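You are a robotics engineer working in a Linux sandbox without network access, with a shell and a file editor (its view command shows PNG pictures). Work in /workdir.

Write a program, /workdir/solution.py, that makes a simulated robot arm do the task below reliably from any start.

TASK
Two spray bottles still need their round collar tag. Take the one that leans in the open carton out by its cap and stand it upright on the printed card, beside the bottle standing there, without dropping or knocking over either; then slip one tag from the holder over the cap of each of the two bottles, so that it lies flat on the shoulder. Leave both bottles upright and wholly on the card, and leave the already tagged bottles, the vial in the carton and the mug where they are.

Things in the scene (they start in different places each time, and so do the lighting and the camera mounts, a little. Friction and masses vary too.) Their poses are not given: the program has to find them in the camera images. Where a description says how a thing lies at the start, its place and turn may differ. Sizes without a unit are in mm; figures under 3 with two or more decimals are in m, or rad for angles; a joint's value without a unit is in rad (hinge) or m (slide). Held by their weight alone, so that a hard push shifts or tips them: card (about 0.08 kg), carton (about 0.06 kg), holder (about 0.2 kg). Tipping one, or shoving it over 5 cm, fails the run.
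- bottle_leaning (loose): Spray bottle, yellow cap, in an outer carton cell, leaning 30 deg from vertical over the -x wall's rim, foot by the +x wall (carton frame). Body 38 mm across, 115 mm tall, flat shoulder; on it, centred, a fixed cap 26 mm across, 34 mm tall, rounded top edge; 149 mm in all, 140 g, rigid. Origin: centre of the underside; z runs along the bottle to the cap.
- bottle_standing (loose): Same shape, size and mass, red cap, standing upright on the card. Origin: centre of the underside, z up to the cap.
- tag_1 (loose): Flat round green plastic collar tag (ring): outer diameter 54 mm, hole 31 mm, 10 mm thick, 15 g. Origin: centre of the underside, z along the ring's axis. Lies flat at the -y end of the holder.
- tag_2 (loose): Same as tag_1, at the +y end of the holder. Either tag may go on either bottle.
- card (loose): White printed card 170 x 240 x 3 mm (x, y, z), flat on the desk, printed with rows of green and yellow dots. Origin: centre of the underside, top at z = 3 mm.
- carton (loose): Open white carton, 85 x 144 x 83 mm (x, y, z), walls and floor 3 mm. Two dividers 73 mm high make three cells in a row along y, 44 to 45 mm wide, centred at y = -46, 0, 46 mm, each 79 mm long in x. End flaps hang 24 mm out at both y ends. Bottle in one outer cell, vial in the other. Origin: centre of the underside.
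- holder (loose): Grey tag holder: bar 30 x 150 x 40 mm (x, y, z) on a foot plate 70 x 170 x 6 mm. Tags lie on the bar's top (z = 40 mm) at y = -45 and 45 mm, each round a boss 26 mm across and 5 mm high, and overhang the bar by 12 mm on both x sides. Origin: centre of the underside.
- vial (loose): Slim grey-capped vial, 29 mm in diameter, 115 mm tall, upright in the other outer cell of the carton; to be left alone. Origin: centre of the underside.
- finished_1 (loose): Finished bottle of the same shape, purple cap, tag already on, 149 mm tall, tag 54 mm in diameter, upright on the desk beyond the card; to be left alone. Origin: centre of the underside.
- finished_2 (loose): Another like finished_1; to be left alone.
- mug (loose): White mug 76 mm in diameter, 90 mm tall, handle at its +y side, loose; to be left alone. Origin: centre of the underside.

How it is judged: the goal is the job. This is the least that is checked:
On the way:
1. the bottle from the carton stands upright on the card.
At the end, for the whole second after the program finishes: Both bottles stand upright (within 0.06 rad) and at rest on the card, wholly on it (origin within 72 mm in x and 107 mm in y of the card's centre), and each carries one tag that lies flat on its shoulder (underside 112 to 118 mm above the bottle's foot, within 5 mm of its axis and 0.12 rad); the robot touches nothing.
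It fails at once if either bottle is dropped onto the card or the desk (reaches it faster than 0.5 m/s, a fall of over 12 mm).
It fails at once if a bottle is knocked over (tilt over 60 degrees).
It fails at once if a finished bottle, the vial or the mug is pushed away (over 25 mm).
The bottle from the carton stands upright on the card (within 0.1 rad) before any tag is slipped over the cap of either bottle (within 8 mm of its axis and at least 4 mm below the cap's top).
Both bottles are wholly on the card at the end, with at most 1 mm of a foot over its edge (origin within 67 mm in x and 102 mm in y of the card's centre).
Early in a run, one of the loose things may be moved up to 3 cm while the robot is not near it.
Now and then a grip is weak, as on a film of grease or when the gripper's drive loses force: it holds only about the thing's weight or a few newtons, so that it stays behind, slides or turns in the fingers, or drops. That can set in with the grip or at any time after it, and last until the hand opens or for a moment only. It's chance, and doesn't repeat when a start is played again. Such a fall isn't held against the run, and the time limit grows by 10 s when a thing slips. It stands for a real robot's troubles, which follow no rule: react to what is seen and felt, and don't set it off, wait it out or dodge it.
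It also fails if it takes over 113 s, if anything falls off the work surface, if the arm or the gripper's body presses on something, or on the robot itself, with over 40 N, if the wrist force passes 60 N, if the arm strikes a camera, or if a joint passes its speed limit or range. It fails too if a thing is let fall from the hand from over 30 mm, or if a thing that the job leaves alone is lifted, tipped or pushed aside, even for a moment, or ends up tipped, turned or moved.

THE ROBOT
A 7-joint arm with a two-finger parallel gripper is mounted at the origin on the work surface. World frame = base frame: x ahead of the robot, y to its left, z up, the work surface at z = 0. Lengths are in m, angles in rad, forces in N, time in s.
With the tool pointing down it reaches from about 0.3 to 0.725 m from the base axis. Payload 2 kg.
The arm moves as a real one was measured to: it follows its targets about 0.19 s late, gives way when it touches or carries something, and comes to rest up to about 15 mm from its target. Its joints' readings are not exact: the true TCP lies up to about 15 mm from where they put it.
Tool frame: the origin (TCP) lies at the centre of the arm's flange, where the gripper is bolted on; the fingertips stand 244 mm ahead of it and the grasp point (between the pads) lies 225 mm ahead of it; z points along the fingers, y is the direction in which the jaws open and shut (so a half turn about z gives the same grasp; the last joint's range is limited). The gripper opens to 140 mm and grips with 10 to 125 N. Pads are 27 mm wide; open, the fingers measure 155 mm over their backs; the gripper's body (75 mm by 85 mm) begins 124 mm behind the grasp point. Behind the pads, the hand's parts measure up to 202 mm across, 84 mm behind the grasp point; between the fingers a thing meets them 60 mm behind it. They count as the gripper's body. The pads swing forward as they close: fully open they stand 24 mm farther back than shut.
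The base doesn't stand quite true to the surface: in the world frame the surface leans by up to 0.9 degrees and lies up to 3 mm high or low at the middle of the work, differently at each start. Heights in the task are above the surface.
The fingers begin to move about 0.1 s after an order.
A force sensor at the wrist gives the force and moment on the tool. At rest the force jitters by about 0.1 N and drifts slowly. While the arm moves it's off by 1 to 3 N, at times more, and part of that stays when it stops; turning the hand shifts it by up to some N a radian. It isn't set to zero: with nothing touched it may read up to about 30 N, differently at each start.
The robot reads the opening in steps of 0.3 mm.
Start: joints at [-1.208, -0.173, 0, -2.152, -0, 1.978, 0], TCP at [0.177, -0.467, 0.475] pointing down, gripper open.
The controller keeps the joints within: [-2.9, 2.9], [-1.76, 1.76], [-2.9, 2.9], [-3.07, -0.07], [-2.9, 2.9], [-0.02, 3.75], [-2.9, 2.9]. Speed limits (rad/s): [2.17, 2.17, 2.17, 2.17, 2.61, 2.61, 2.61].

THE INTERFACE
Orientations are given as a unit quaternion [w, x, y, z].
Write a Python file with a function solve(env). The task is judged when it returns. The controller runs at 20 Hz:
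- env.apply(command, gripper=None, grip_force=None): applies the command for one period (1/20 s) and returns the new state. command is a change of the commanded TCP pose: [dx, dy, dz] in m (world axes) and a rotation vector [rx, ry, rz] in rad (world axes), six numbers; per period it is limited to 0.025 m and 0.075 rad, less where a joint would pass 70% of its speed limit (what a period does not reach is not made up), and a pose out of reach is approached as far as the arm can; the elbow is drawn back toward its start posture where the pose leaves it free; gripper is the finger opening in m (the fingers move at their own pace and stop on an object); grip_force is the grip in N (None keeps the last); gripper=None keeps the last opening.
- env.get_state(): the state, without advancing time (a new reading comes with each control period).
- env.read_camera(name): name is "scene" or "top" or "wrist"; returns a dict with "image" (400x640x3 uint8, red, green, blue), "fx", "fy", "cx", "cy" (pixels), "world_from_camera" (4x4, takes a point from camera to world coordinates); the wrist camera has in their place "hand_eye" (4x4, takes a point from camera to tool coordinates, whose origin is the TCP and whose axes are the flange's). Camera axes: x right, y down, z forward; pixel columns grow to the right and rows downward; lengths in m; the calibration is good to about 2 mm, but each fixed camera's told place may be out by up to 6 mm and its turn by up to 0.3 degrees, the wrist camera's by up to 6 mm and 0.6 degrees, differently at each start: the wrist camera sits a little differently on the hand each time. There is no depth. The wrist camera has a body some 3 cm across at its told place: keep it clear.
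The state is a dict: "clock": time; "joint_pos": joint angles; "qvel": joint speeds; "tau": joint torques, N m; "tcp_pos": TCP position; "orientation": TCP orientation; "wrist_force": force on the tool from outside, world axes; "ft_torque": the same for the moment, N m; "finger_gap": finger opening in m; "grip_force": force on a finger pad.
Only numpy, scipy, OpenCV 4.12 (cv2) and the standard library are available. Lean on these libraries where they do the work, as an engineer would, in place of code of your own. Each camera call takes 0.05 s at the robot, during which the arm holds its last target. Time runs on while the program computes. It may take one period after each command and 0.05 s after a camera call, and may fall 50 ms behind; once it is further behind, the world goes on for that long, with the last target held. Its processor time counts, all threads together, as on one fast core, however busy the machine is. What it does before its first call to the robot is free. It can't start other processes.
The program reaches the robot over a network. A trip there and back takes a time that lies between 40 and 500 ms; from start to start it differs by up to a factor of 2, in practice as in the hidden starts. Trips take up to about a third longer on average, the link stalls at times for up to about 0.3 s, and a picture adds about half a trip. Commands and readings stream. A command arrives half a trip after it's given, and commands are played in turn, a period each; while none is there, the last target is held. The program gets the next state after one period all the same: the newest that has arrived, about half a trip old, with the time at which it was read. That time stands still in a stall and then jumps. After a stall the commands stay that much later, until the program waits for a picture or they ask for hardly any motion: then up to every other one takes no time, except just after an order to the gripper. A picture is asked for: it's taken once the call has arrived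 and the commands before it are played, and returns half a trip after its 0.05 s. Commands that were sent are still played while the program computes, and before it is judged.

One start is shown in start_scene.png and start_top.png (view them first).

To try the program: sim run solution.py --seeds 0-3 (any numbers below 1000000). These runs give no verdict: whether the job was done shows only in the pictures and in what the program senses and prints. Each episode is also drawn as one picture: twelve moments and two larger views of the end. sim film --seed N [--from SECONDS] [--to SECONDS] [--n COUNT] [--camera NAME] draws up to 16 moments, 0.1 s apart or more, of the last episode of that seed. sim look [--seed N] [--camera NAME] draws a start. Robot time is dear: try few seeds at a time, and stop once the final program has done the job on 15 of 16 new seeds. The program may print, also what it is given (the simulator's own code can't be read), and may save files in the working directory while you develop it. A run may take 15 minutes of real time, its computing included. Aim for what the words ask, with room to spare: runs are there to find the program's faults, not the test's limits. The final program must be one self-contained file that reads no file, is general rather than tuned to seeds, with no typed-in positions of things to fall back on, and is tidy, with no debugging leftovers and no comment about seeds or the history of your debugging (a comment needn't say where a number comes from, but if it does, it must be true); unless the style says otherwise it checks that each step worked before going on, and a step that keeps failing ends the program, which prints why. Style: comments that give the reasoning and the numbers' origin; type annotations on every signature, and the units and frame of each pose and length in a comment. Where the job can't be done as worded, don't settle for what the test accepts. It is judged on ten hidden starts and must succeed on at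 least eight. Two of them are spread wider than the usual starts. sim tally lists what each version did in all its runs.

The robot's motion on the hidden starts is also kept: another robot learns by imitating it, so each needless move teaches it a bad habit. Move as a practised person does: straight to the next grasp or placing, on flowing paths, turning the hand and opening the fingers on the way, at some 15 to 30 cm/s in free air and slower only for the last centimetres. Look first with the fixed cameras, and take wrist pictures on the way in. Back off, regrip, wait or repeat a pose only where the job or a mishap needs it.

View /workdir/start_scene.png

View /workdir/start_top.png

```bash
cd /workdir; ls -la; sim --help; sim run --help; sim look --help; sim film --help; python3 -c "import cv2,scipy,numpy,sys;print(cv2.__version__,scipy.__version__,numpy.__version__,sys.version)"; nproc; python3 -c "import matplotlib"
```

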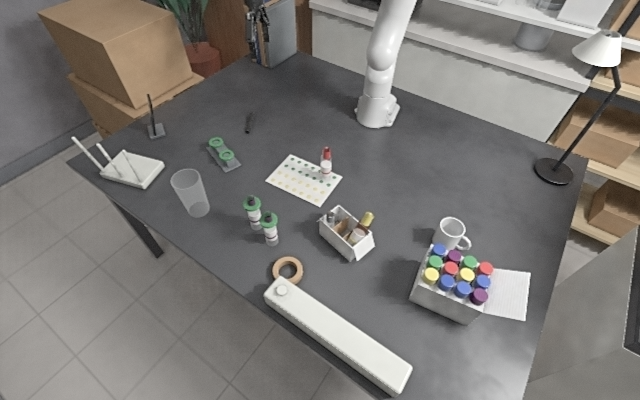

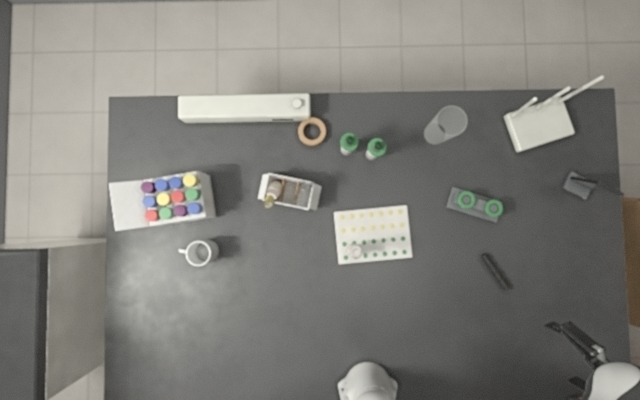

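```text
total 632
drwxr-xr-x  3 agent agent   4096 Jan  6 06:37 .
drwxr-xr-x 23 root  root    4096 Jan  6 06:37 ..
drwxr-xr-x  2 agent agent   4096 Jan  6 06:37 pics
-rw-r--r--  1 agent agent 342760 Jan  1  1970 start_scene.png
-rw-r--r--  1 agent agent 287551 Jan  1  1970 start_top.png
usage: sim [-h] {run,look,film,tally} ...

positional arguments:
  {run,look,film,tally}

options:
  -h, --help            show this help message and exit
usage: sim run [-h] [--seeds SEEDS] [--film] program

positional arguments:
  program

options:
  -h, --help     show this help message and exit
  --seeds SEEDS
  --film
usage: sim look [-h] [--seed SEED] [--camera CAMERA]

options:
  -h, --help       show this help message and exit
  --seed SEED
  --camera CAMERA
usage: sim film [-h] [--seed SEED] [--from START] [--to STOP] [--n N]
                [--camera CAMERA]

options:
  -h, --help       show this help message and exit
  --seed SEED
  --from START
  --to STOP
  --n N
  --camera CAMERA
4.12.0 1.16.1 2.3.5 3.13.15 (main, Aug  5 2026, 12:25:43) [GCC 15.3.0]
4
Traceback (most recent call last):
  File "<string>", line 1, in <module>
    import matplotlib
ModuleNotFoundError: No module named 'matplotlib'
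```

```bash
cd /workdir; mkdir -p data; cat > grab.py <<'E'
import numpy as np, pickle, time, os, cv2
def solve(env):
    d={}
    s=env.get_state(); d['s']=s
    print(s)
    for n in ('scene','top','wrist'):
        d[n]=env.read_camera(n); print(n,{k:(np.round(v,4)) for k,v in d[n].items() if k!='image'}, env.get_state()['clock'])
    print([a for a in dir(env) if not a.startswith('__')], os.getcwd())
    pickle.dump(d,open('data/g_%d.pkl'%(time.time()*1000),'wb'))
E
time sim run grab.py --seeds 0-1; ls data pics; sim look --seed 2; sim tally
```

```text
seed 0: ran (2.22 s)
  peaks (forces smoothed over 0.04 s; joint_speed as a share of its limit): {'wrist_N': 0.06, 'joint_speed': 0.0}
  printed:
    {'clock': 0.0, 'joint_pos': array([-1.20800321e+00, -1.74180336e-01,  2.17512673e-04, -2.15095395e+00,
           -1.13905242e-07,  1.97857795e+00,  6.07384023e-06]), 'qvel': array([-0.00233366, -0.00096076, -0.00213917, -0.00017651,  0.0008981 ,
            0.0034463 ,  0.0003725 ]), 'tau': array([ -0.11967419, -24.97447197,  -0.29727934,  23.71568499,
             0.65183167,   2.49487732,  -0.03446788]), 'tcp_pos': array([ 0.17756616, -0.46746084,  0.47585495]), 'orientation': array([ 5.27852709e-04,  8.23128329e-01, -5.67854682e-01,  7.31870517e-04]), 'wrist_force': array([  7.28175408,  13.97139114, -23.40053946]), 'ft_torque': array([ 0.43793343, -0.01649869,  0.12464496]), 'grip_force': 0.0, 'finger_gap': 0.139988}
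    scene {'fx': np.float64(329.4074), 'fy': np.float64(329.4074), 'cx': np.float64(318.8833), 'cy': np.float64(203.32), 'world_from_camera': array([[-0.561 ,  0.6689, -0.4877,  1.1344],
           [ 0.8277,  0.4637, -0.3161,  0.4955],
           [ 0.0147, -0.581 , -0.8138,  0.9689],
           [ 0.    ,  0.    ,  0.    ,  1.    ]])} 0.2333
    top {'fx': np.float64(364.2733), 'fy': np.float64(364.2733), 'cx': np.float64(318.8953), 'cy': np.float64(200.0676), 'world_from_camera': array([[-0.0074, -0.9973,  0.0724,  0.5173],
           [-1.    ,  0.0078,  0.0056,  0.1164],
           [-0.0062, -0.0723, -0.9974,  1.1959],
           [ 0.    ,  0.    ,  0.    ,  1.    ]])} 0.5333
    wrist {'fx': np.float64(315.3143), 'fy': np.float64(315.3143), 'cx': np.float64(323.043), 'cy': np.float64(194.7643), 'hand_eye': array([[ 7.000e-04,  9.708e-01,  2.401e-01, -8.000e-02],
           [-1.000e+00,  4.000e-04,  1.400e-03, -1.600e-02],
           [ 1.300e-03, -2.401e-01,  9.708e-01,  2.060e-02],
           [ 0.000e+00,  0.000e+00,  0.000e+00,  1.000e+00]])} 0.825
    ['MotionError', 'apply', 'get_state', 'read_camera'] /workdir
seed 1: ran (2.43 s)
  peaks (forces smoothed over 0.04 s; joint_speed as a share of its limit): {'wrist_N': 0.07, 'joint_speed': 0.0}
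  printed:
    {'clock': 0.0, 'joint_pos': array([-1.20799946e+00, -1.74179727e-01,  1.42039195e-04, -2.15095752e+00,
            9.82794269e-07,  1.97858458e+00, -1.69210801e-06]), 'qvel': array([-0.00197584, -0.00093864,  0.00233034,  0.00127139,  0.00118225,
            0.0023194 ,  0.00110352]), 'tau': array([  0.27160079, -25.07259774,   0.17214891,  23.72111873,
             0.68797719,   2.49317194,  -0.03713295]), 'tcp_pos': array([ 0.17753153, -0.46747414,  0.47585354]), 'orientation': array([ 5.22780531e-04,  8.23110364e-01, -5.67880721e-01,  7.36859455e-04]), 'wrist_force': array([  2.07390215, -13.33654651,  -6.03460995]), 'ft_torque': array([ 0.03084617, -0.01046706,  0.01826493]), 'grip_force': 0.0, 'finger_gap': 0.139988}
    scene {'fx': np.float64(329.4074), 'fy': np.float64(329.4074), 'cx': np.float64(318.8833), 'cy': np.float64(203.32), 'world_from_camera': array([[-0.5259,  0.6785, -0.513 ,  1.1484],
           [ 0.8505,  0.4278, -0.3061,  0.4829],
           [ 0.0117, -0.5972, -0.802 ,  0.9177],
           [ 0.    ,  0.    ,  0.    ,  1.    ]])} 0.2667
    top {'fx': np.float64(364.2733), 'fy': np.float64(364.2733), 'cx': np.float64(318.8953), 'cy': np.float64(200.0676), 'world_from_camera': array([[-2.0200e-02, -9.9730e-01,  7.0100e-02,  5.1460e-01],
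           [-9.9980e-01,  2.0200e-02, -1.0000e-04,  1.3790e-01],
           [-1.3000e-03, -7.0100e-02, -9.9750e-01,  1.2153e+00],
           [ 0.0000e+00,  0.0000e+00,  0.0000e+00,  1.0000e+00]])} 0.6083
    wrist {'fx': np.float64(315.3143), 'fy': np.float64(315.3143), 'cx': np.float64(323.043), 'cy': np.float64(194.7643), 'hand_eye': array([[ 7.000e-04,  9.708e-01,  2.401e-01, -8.000e-02],
           [-1.000e+00,  4.000e-04,  1.400e-03, -1.600e-02],
           [ 1.300e-03, -2.401e-01,  9.708e-01,  2.060e-02],
           [ 0.000e+00,  0.000e+00,  0.000e+00,  1.000e+00]])} 1.025
    ['MotionError', 'apply', 'get_state', 'read_camera'] /workdir
2 run
data:
g_1799217458146.pkl
g_1799217458364.pkl

pics:
picture: /workdir/pics/look_1.png
version 1, grab.py: 2 runs, on seeds 0-1; peak wrist force 0 N, highest fall 0 mm, largest shift of a thing to be left alone 0 mm
The program as it stands hasn't run.

real	0m8.272s
user	0m0.068s
sys	0m0.007s
```

```bash
cd /workdir; sim run grab.py --seeds 2-15 | grep -E "^seed|\]\]\)\} [0-9]" | tail -20; cat > mont.py <<'E'
import pickle,glob,cv2,numpy as np
fs=sorted(glob.glob('data/g_*.pkl'))
D=[pickle.load(open(f,'rb')) for f in fs]
for n in ('top','scene'):
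  for k in range(0,len(D),8):
    ims=[d[n]['image'][:,:,::-1] for d in D[k:k+8]]
    cv2.imwrite(f'pics/m_{n}{k}.png',np.vstack([np.hstack(ims[i:i+2]) for i in range(0,8,2)]))
cv2.imwrite('pics/w.png',np.hstack([d['wrist']['image'][:,:,::-1] for d in D[:2]]))
E
python3 mont.py; ls pics
```

View /workdir/pics/m_top0.png

View /workdir/pics/m_top8.png

View /workdir/pics/m_scene0.png

View /workdir/pics/w.png

```text
seed 11: ran (2.29 s)
           [ 0.    ,  0.    ,  0.    ,  1.    ]])} 0.2417
           [ 0.    ,  0.    ,  0.    ,  1.    ]])} 0.5583
           [ 0.000e+00,  0.000e+00,  0.000e+00,  1.000e+00]])} 0.875
seed 12: ran (2.43 s)
           [ 0.    ,  0.    ,  0.    ,  1.    ]])} 0.2333
           [ 0.    ,  0.    ,  0.    ,  1.    ]])} 0.6583
           [ 0.000e+00,  0.000e+00,  0.000e+00,  1.000e+00]])} 1.0333
seed 13: ran (2.48 s)
           [ 0.    ,  0.    ,  0.    ,  1.    ]])} 0.275
           [ 0.    ,  0.    ,  0.    ,  1.    ]])} 0.6667
           [ 0.000e+00,  0.000e+00,  0.000e+00,  1.000e+00]])} 1.0667
seed 14: ran (2.59 s)
           [ 0.    ,  0.    ,  0.    ,  1.    ]])} 0.3
           [ 0.    ,  0.    ,  0.    ,  1.    ]])} 0.7583
           [ 0.000e+00,  0.000e+00,  0.000e+00,  1.000e+00]])} 1.1583
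seed 15: ran (2.35 s)
           [ 0.    ,  0.    ,  0.    ,  1.    ]])} 0.25
           [ 0.    ,  0.    ,  0.    ,  1.    ]])} 0.6
           [ 0.000e+00,  0.000e+00,  0.000e+00,  1.000e+00]])} 0.9583
look_1.png
m_scene0.png
m_scene8.png
m_top0.png
m_top8.png
w.png
```

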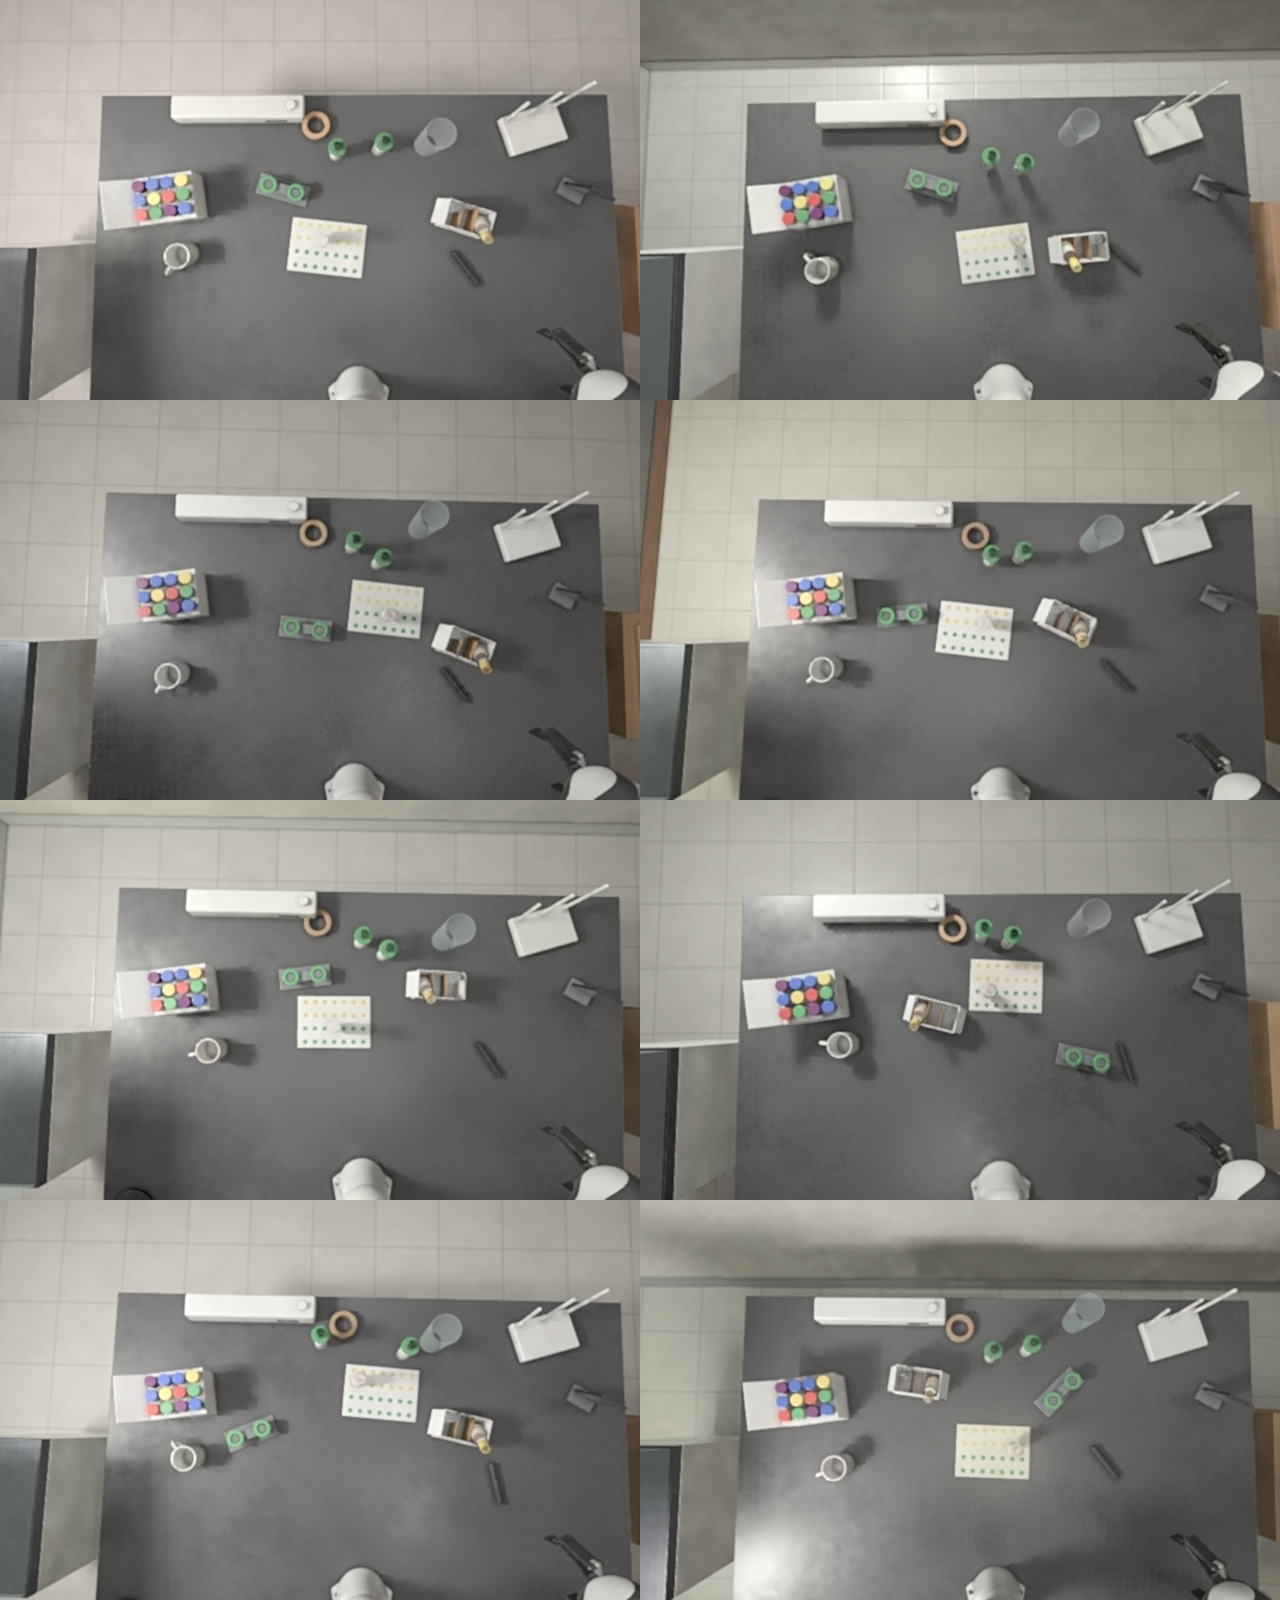

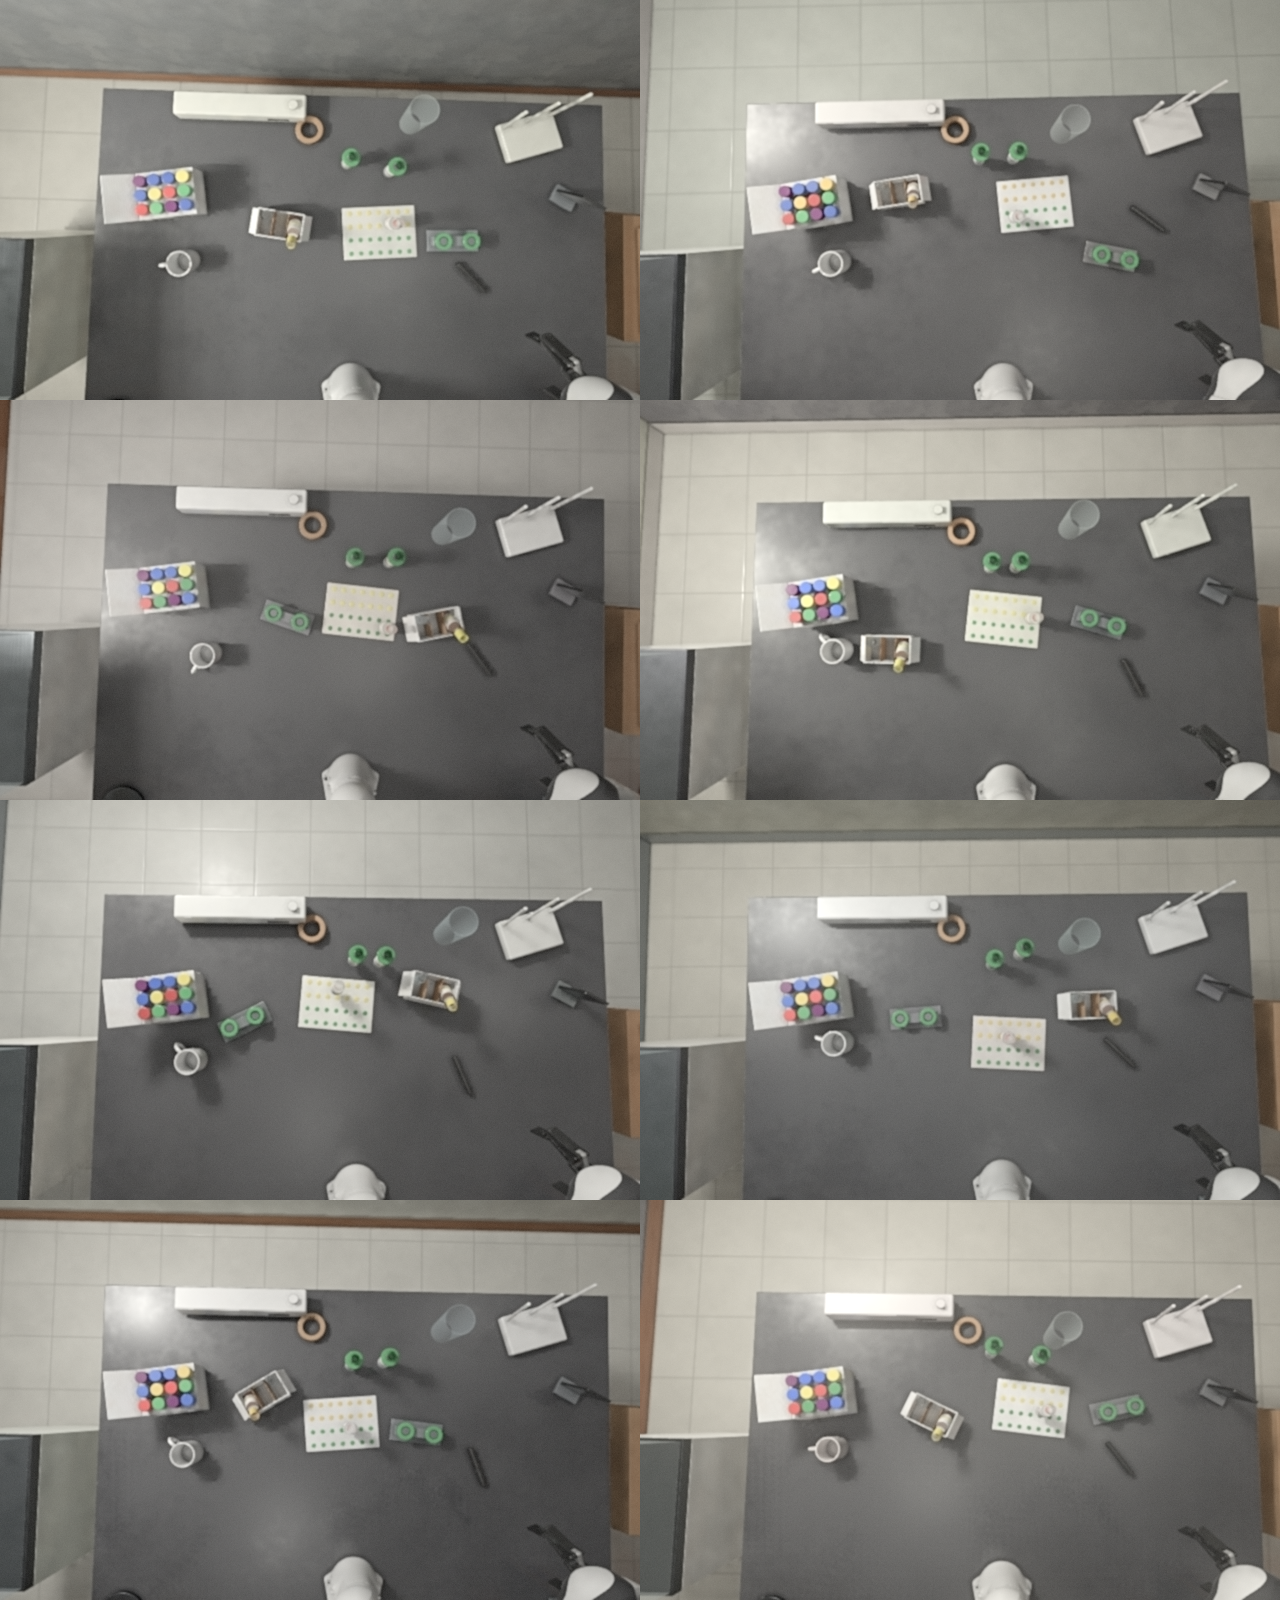

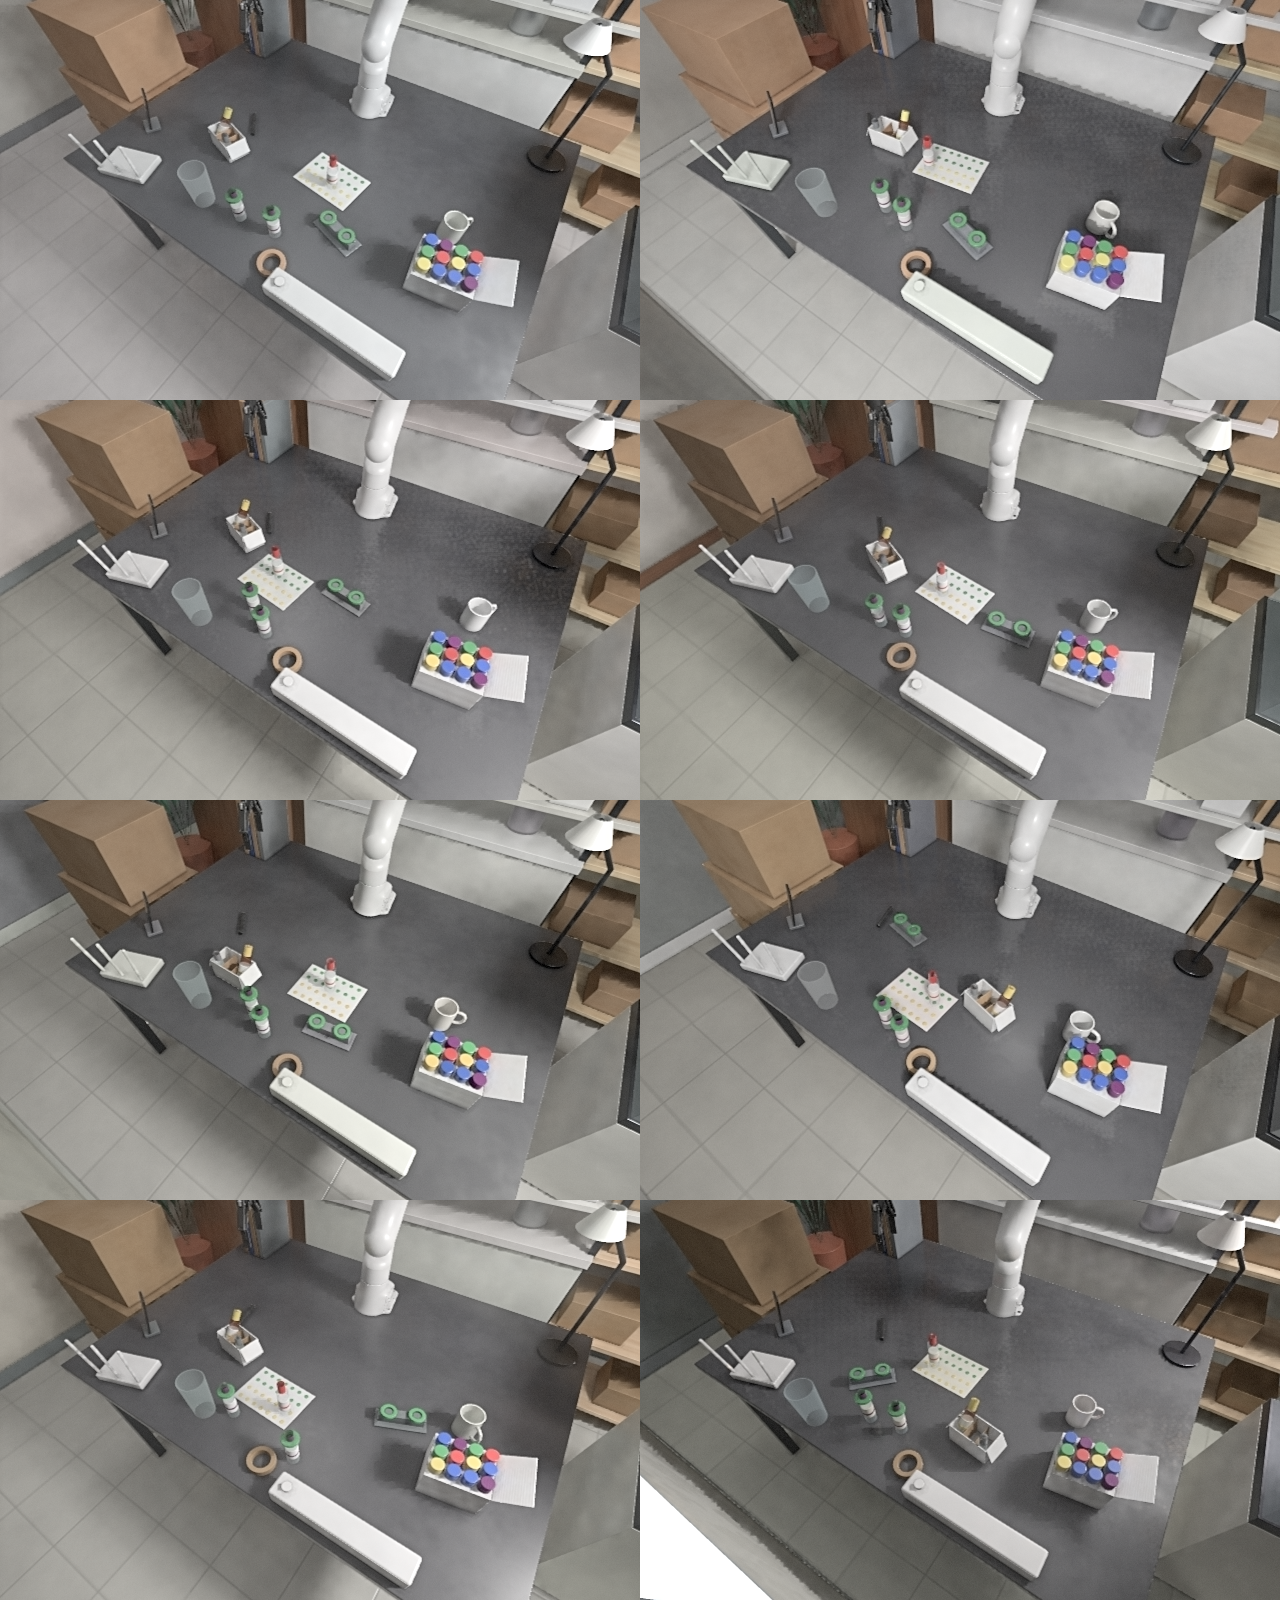

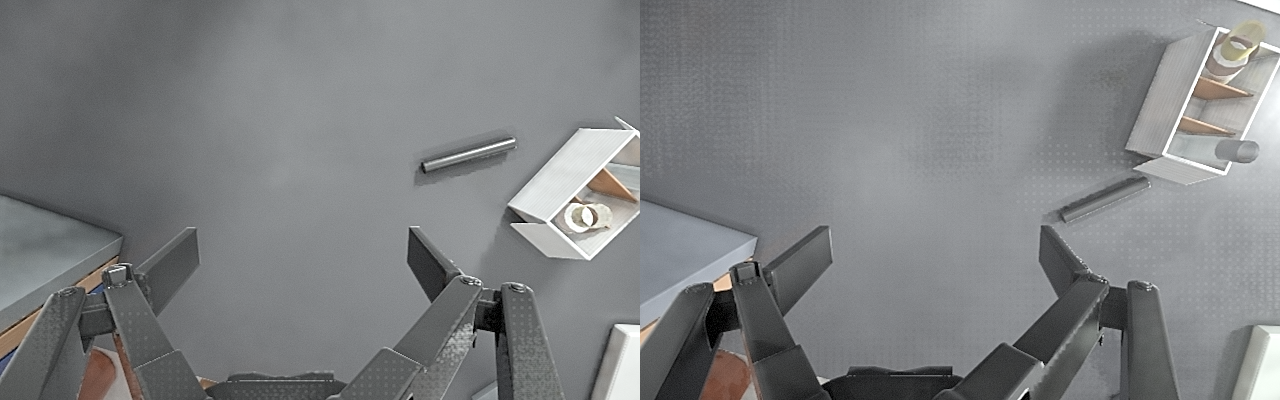

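```bash
cd /workdir; cat > z.py <<'E'
import pickle,glob,cv2,numpy as np
fs=sorted(glob.glob('data/g_*.pkl'))
D=[pickle.load(open(f,'rb')) for f in fs]
up=lambda im,k:cv2.resize(im[:,:,::-1],None,fx=k,fy=k,interpolation=cv2.INTER_CUBIC)
cv2.imwrite('pics/z.png',np.vstack([np.hstack([up(D[i]['top']['image'][120:290,240:510],3),up(D[i]['scene']['image'][95:265,170:440],3)]) for i in (0,1,7)]))
cv2.imwrite('pics/w.png',up(D[1]['wrist']['image'],2.5))
E
python3 z.py
```

View /workdir/pics/z.png

View /workdir/pics/w.png

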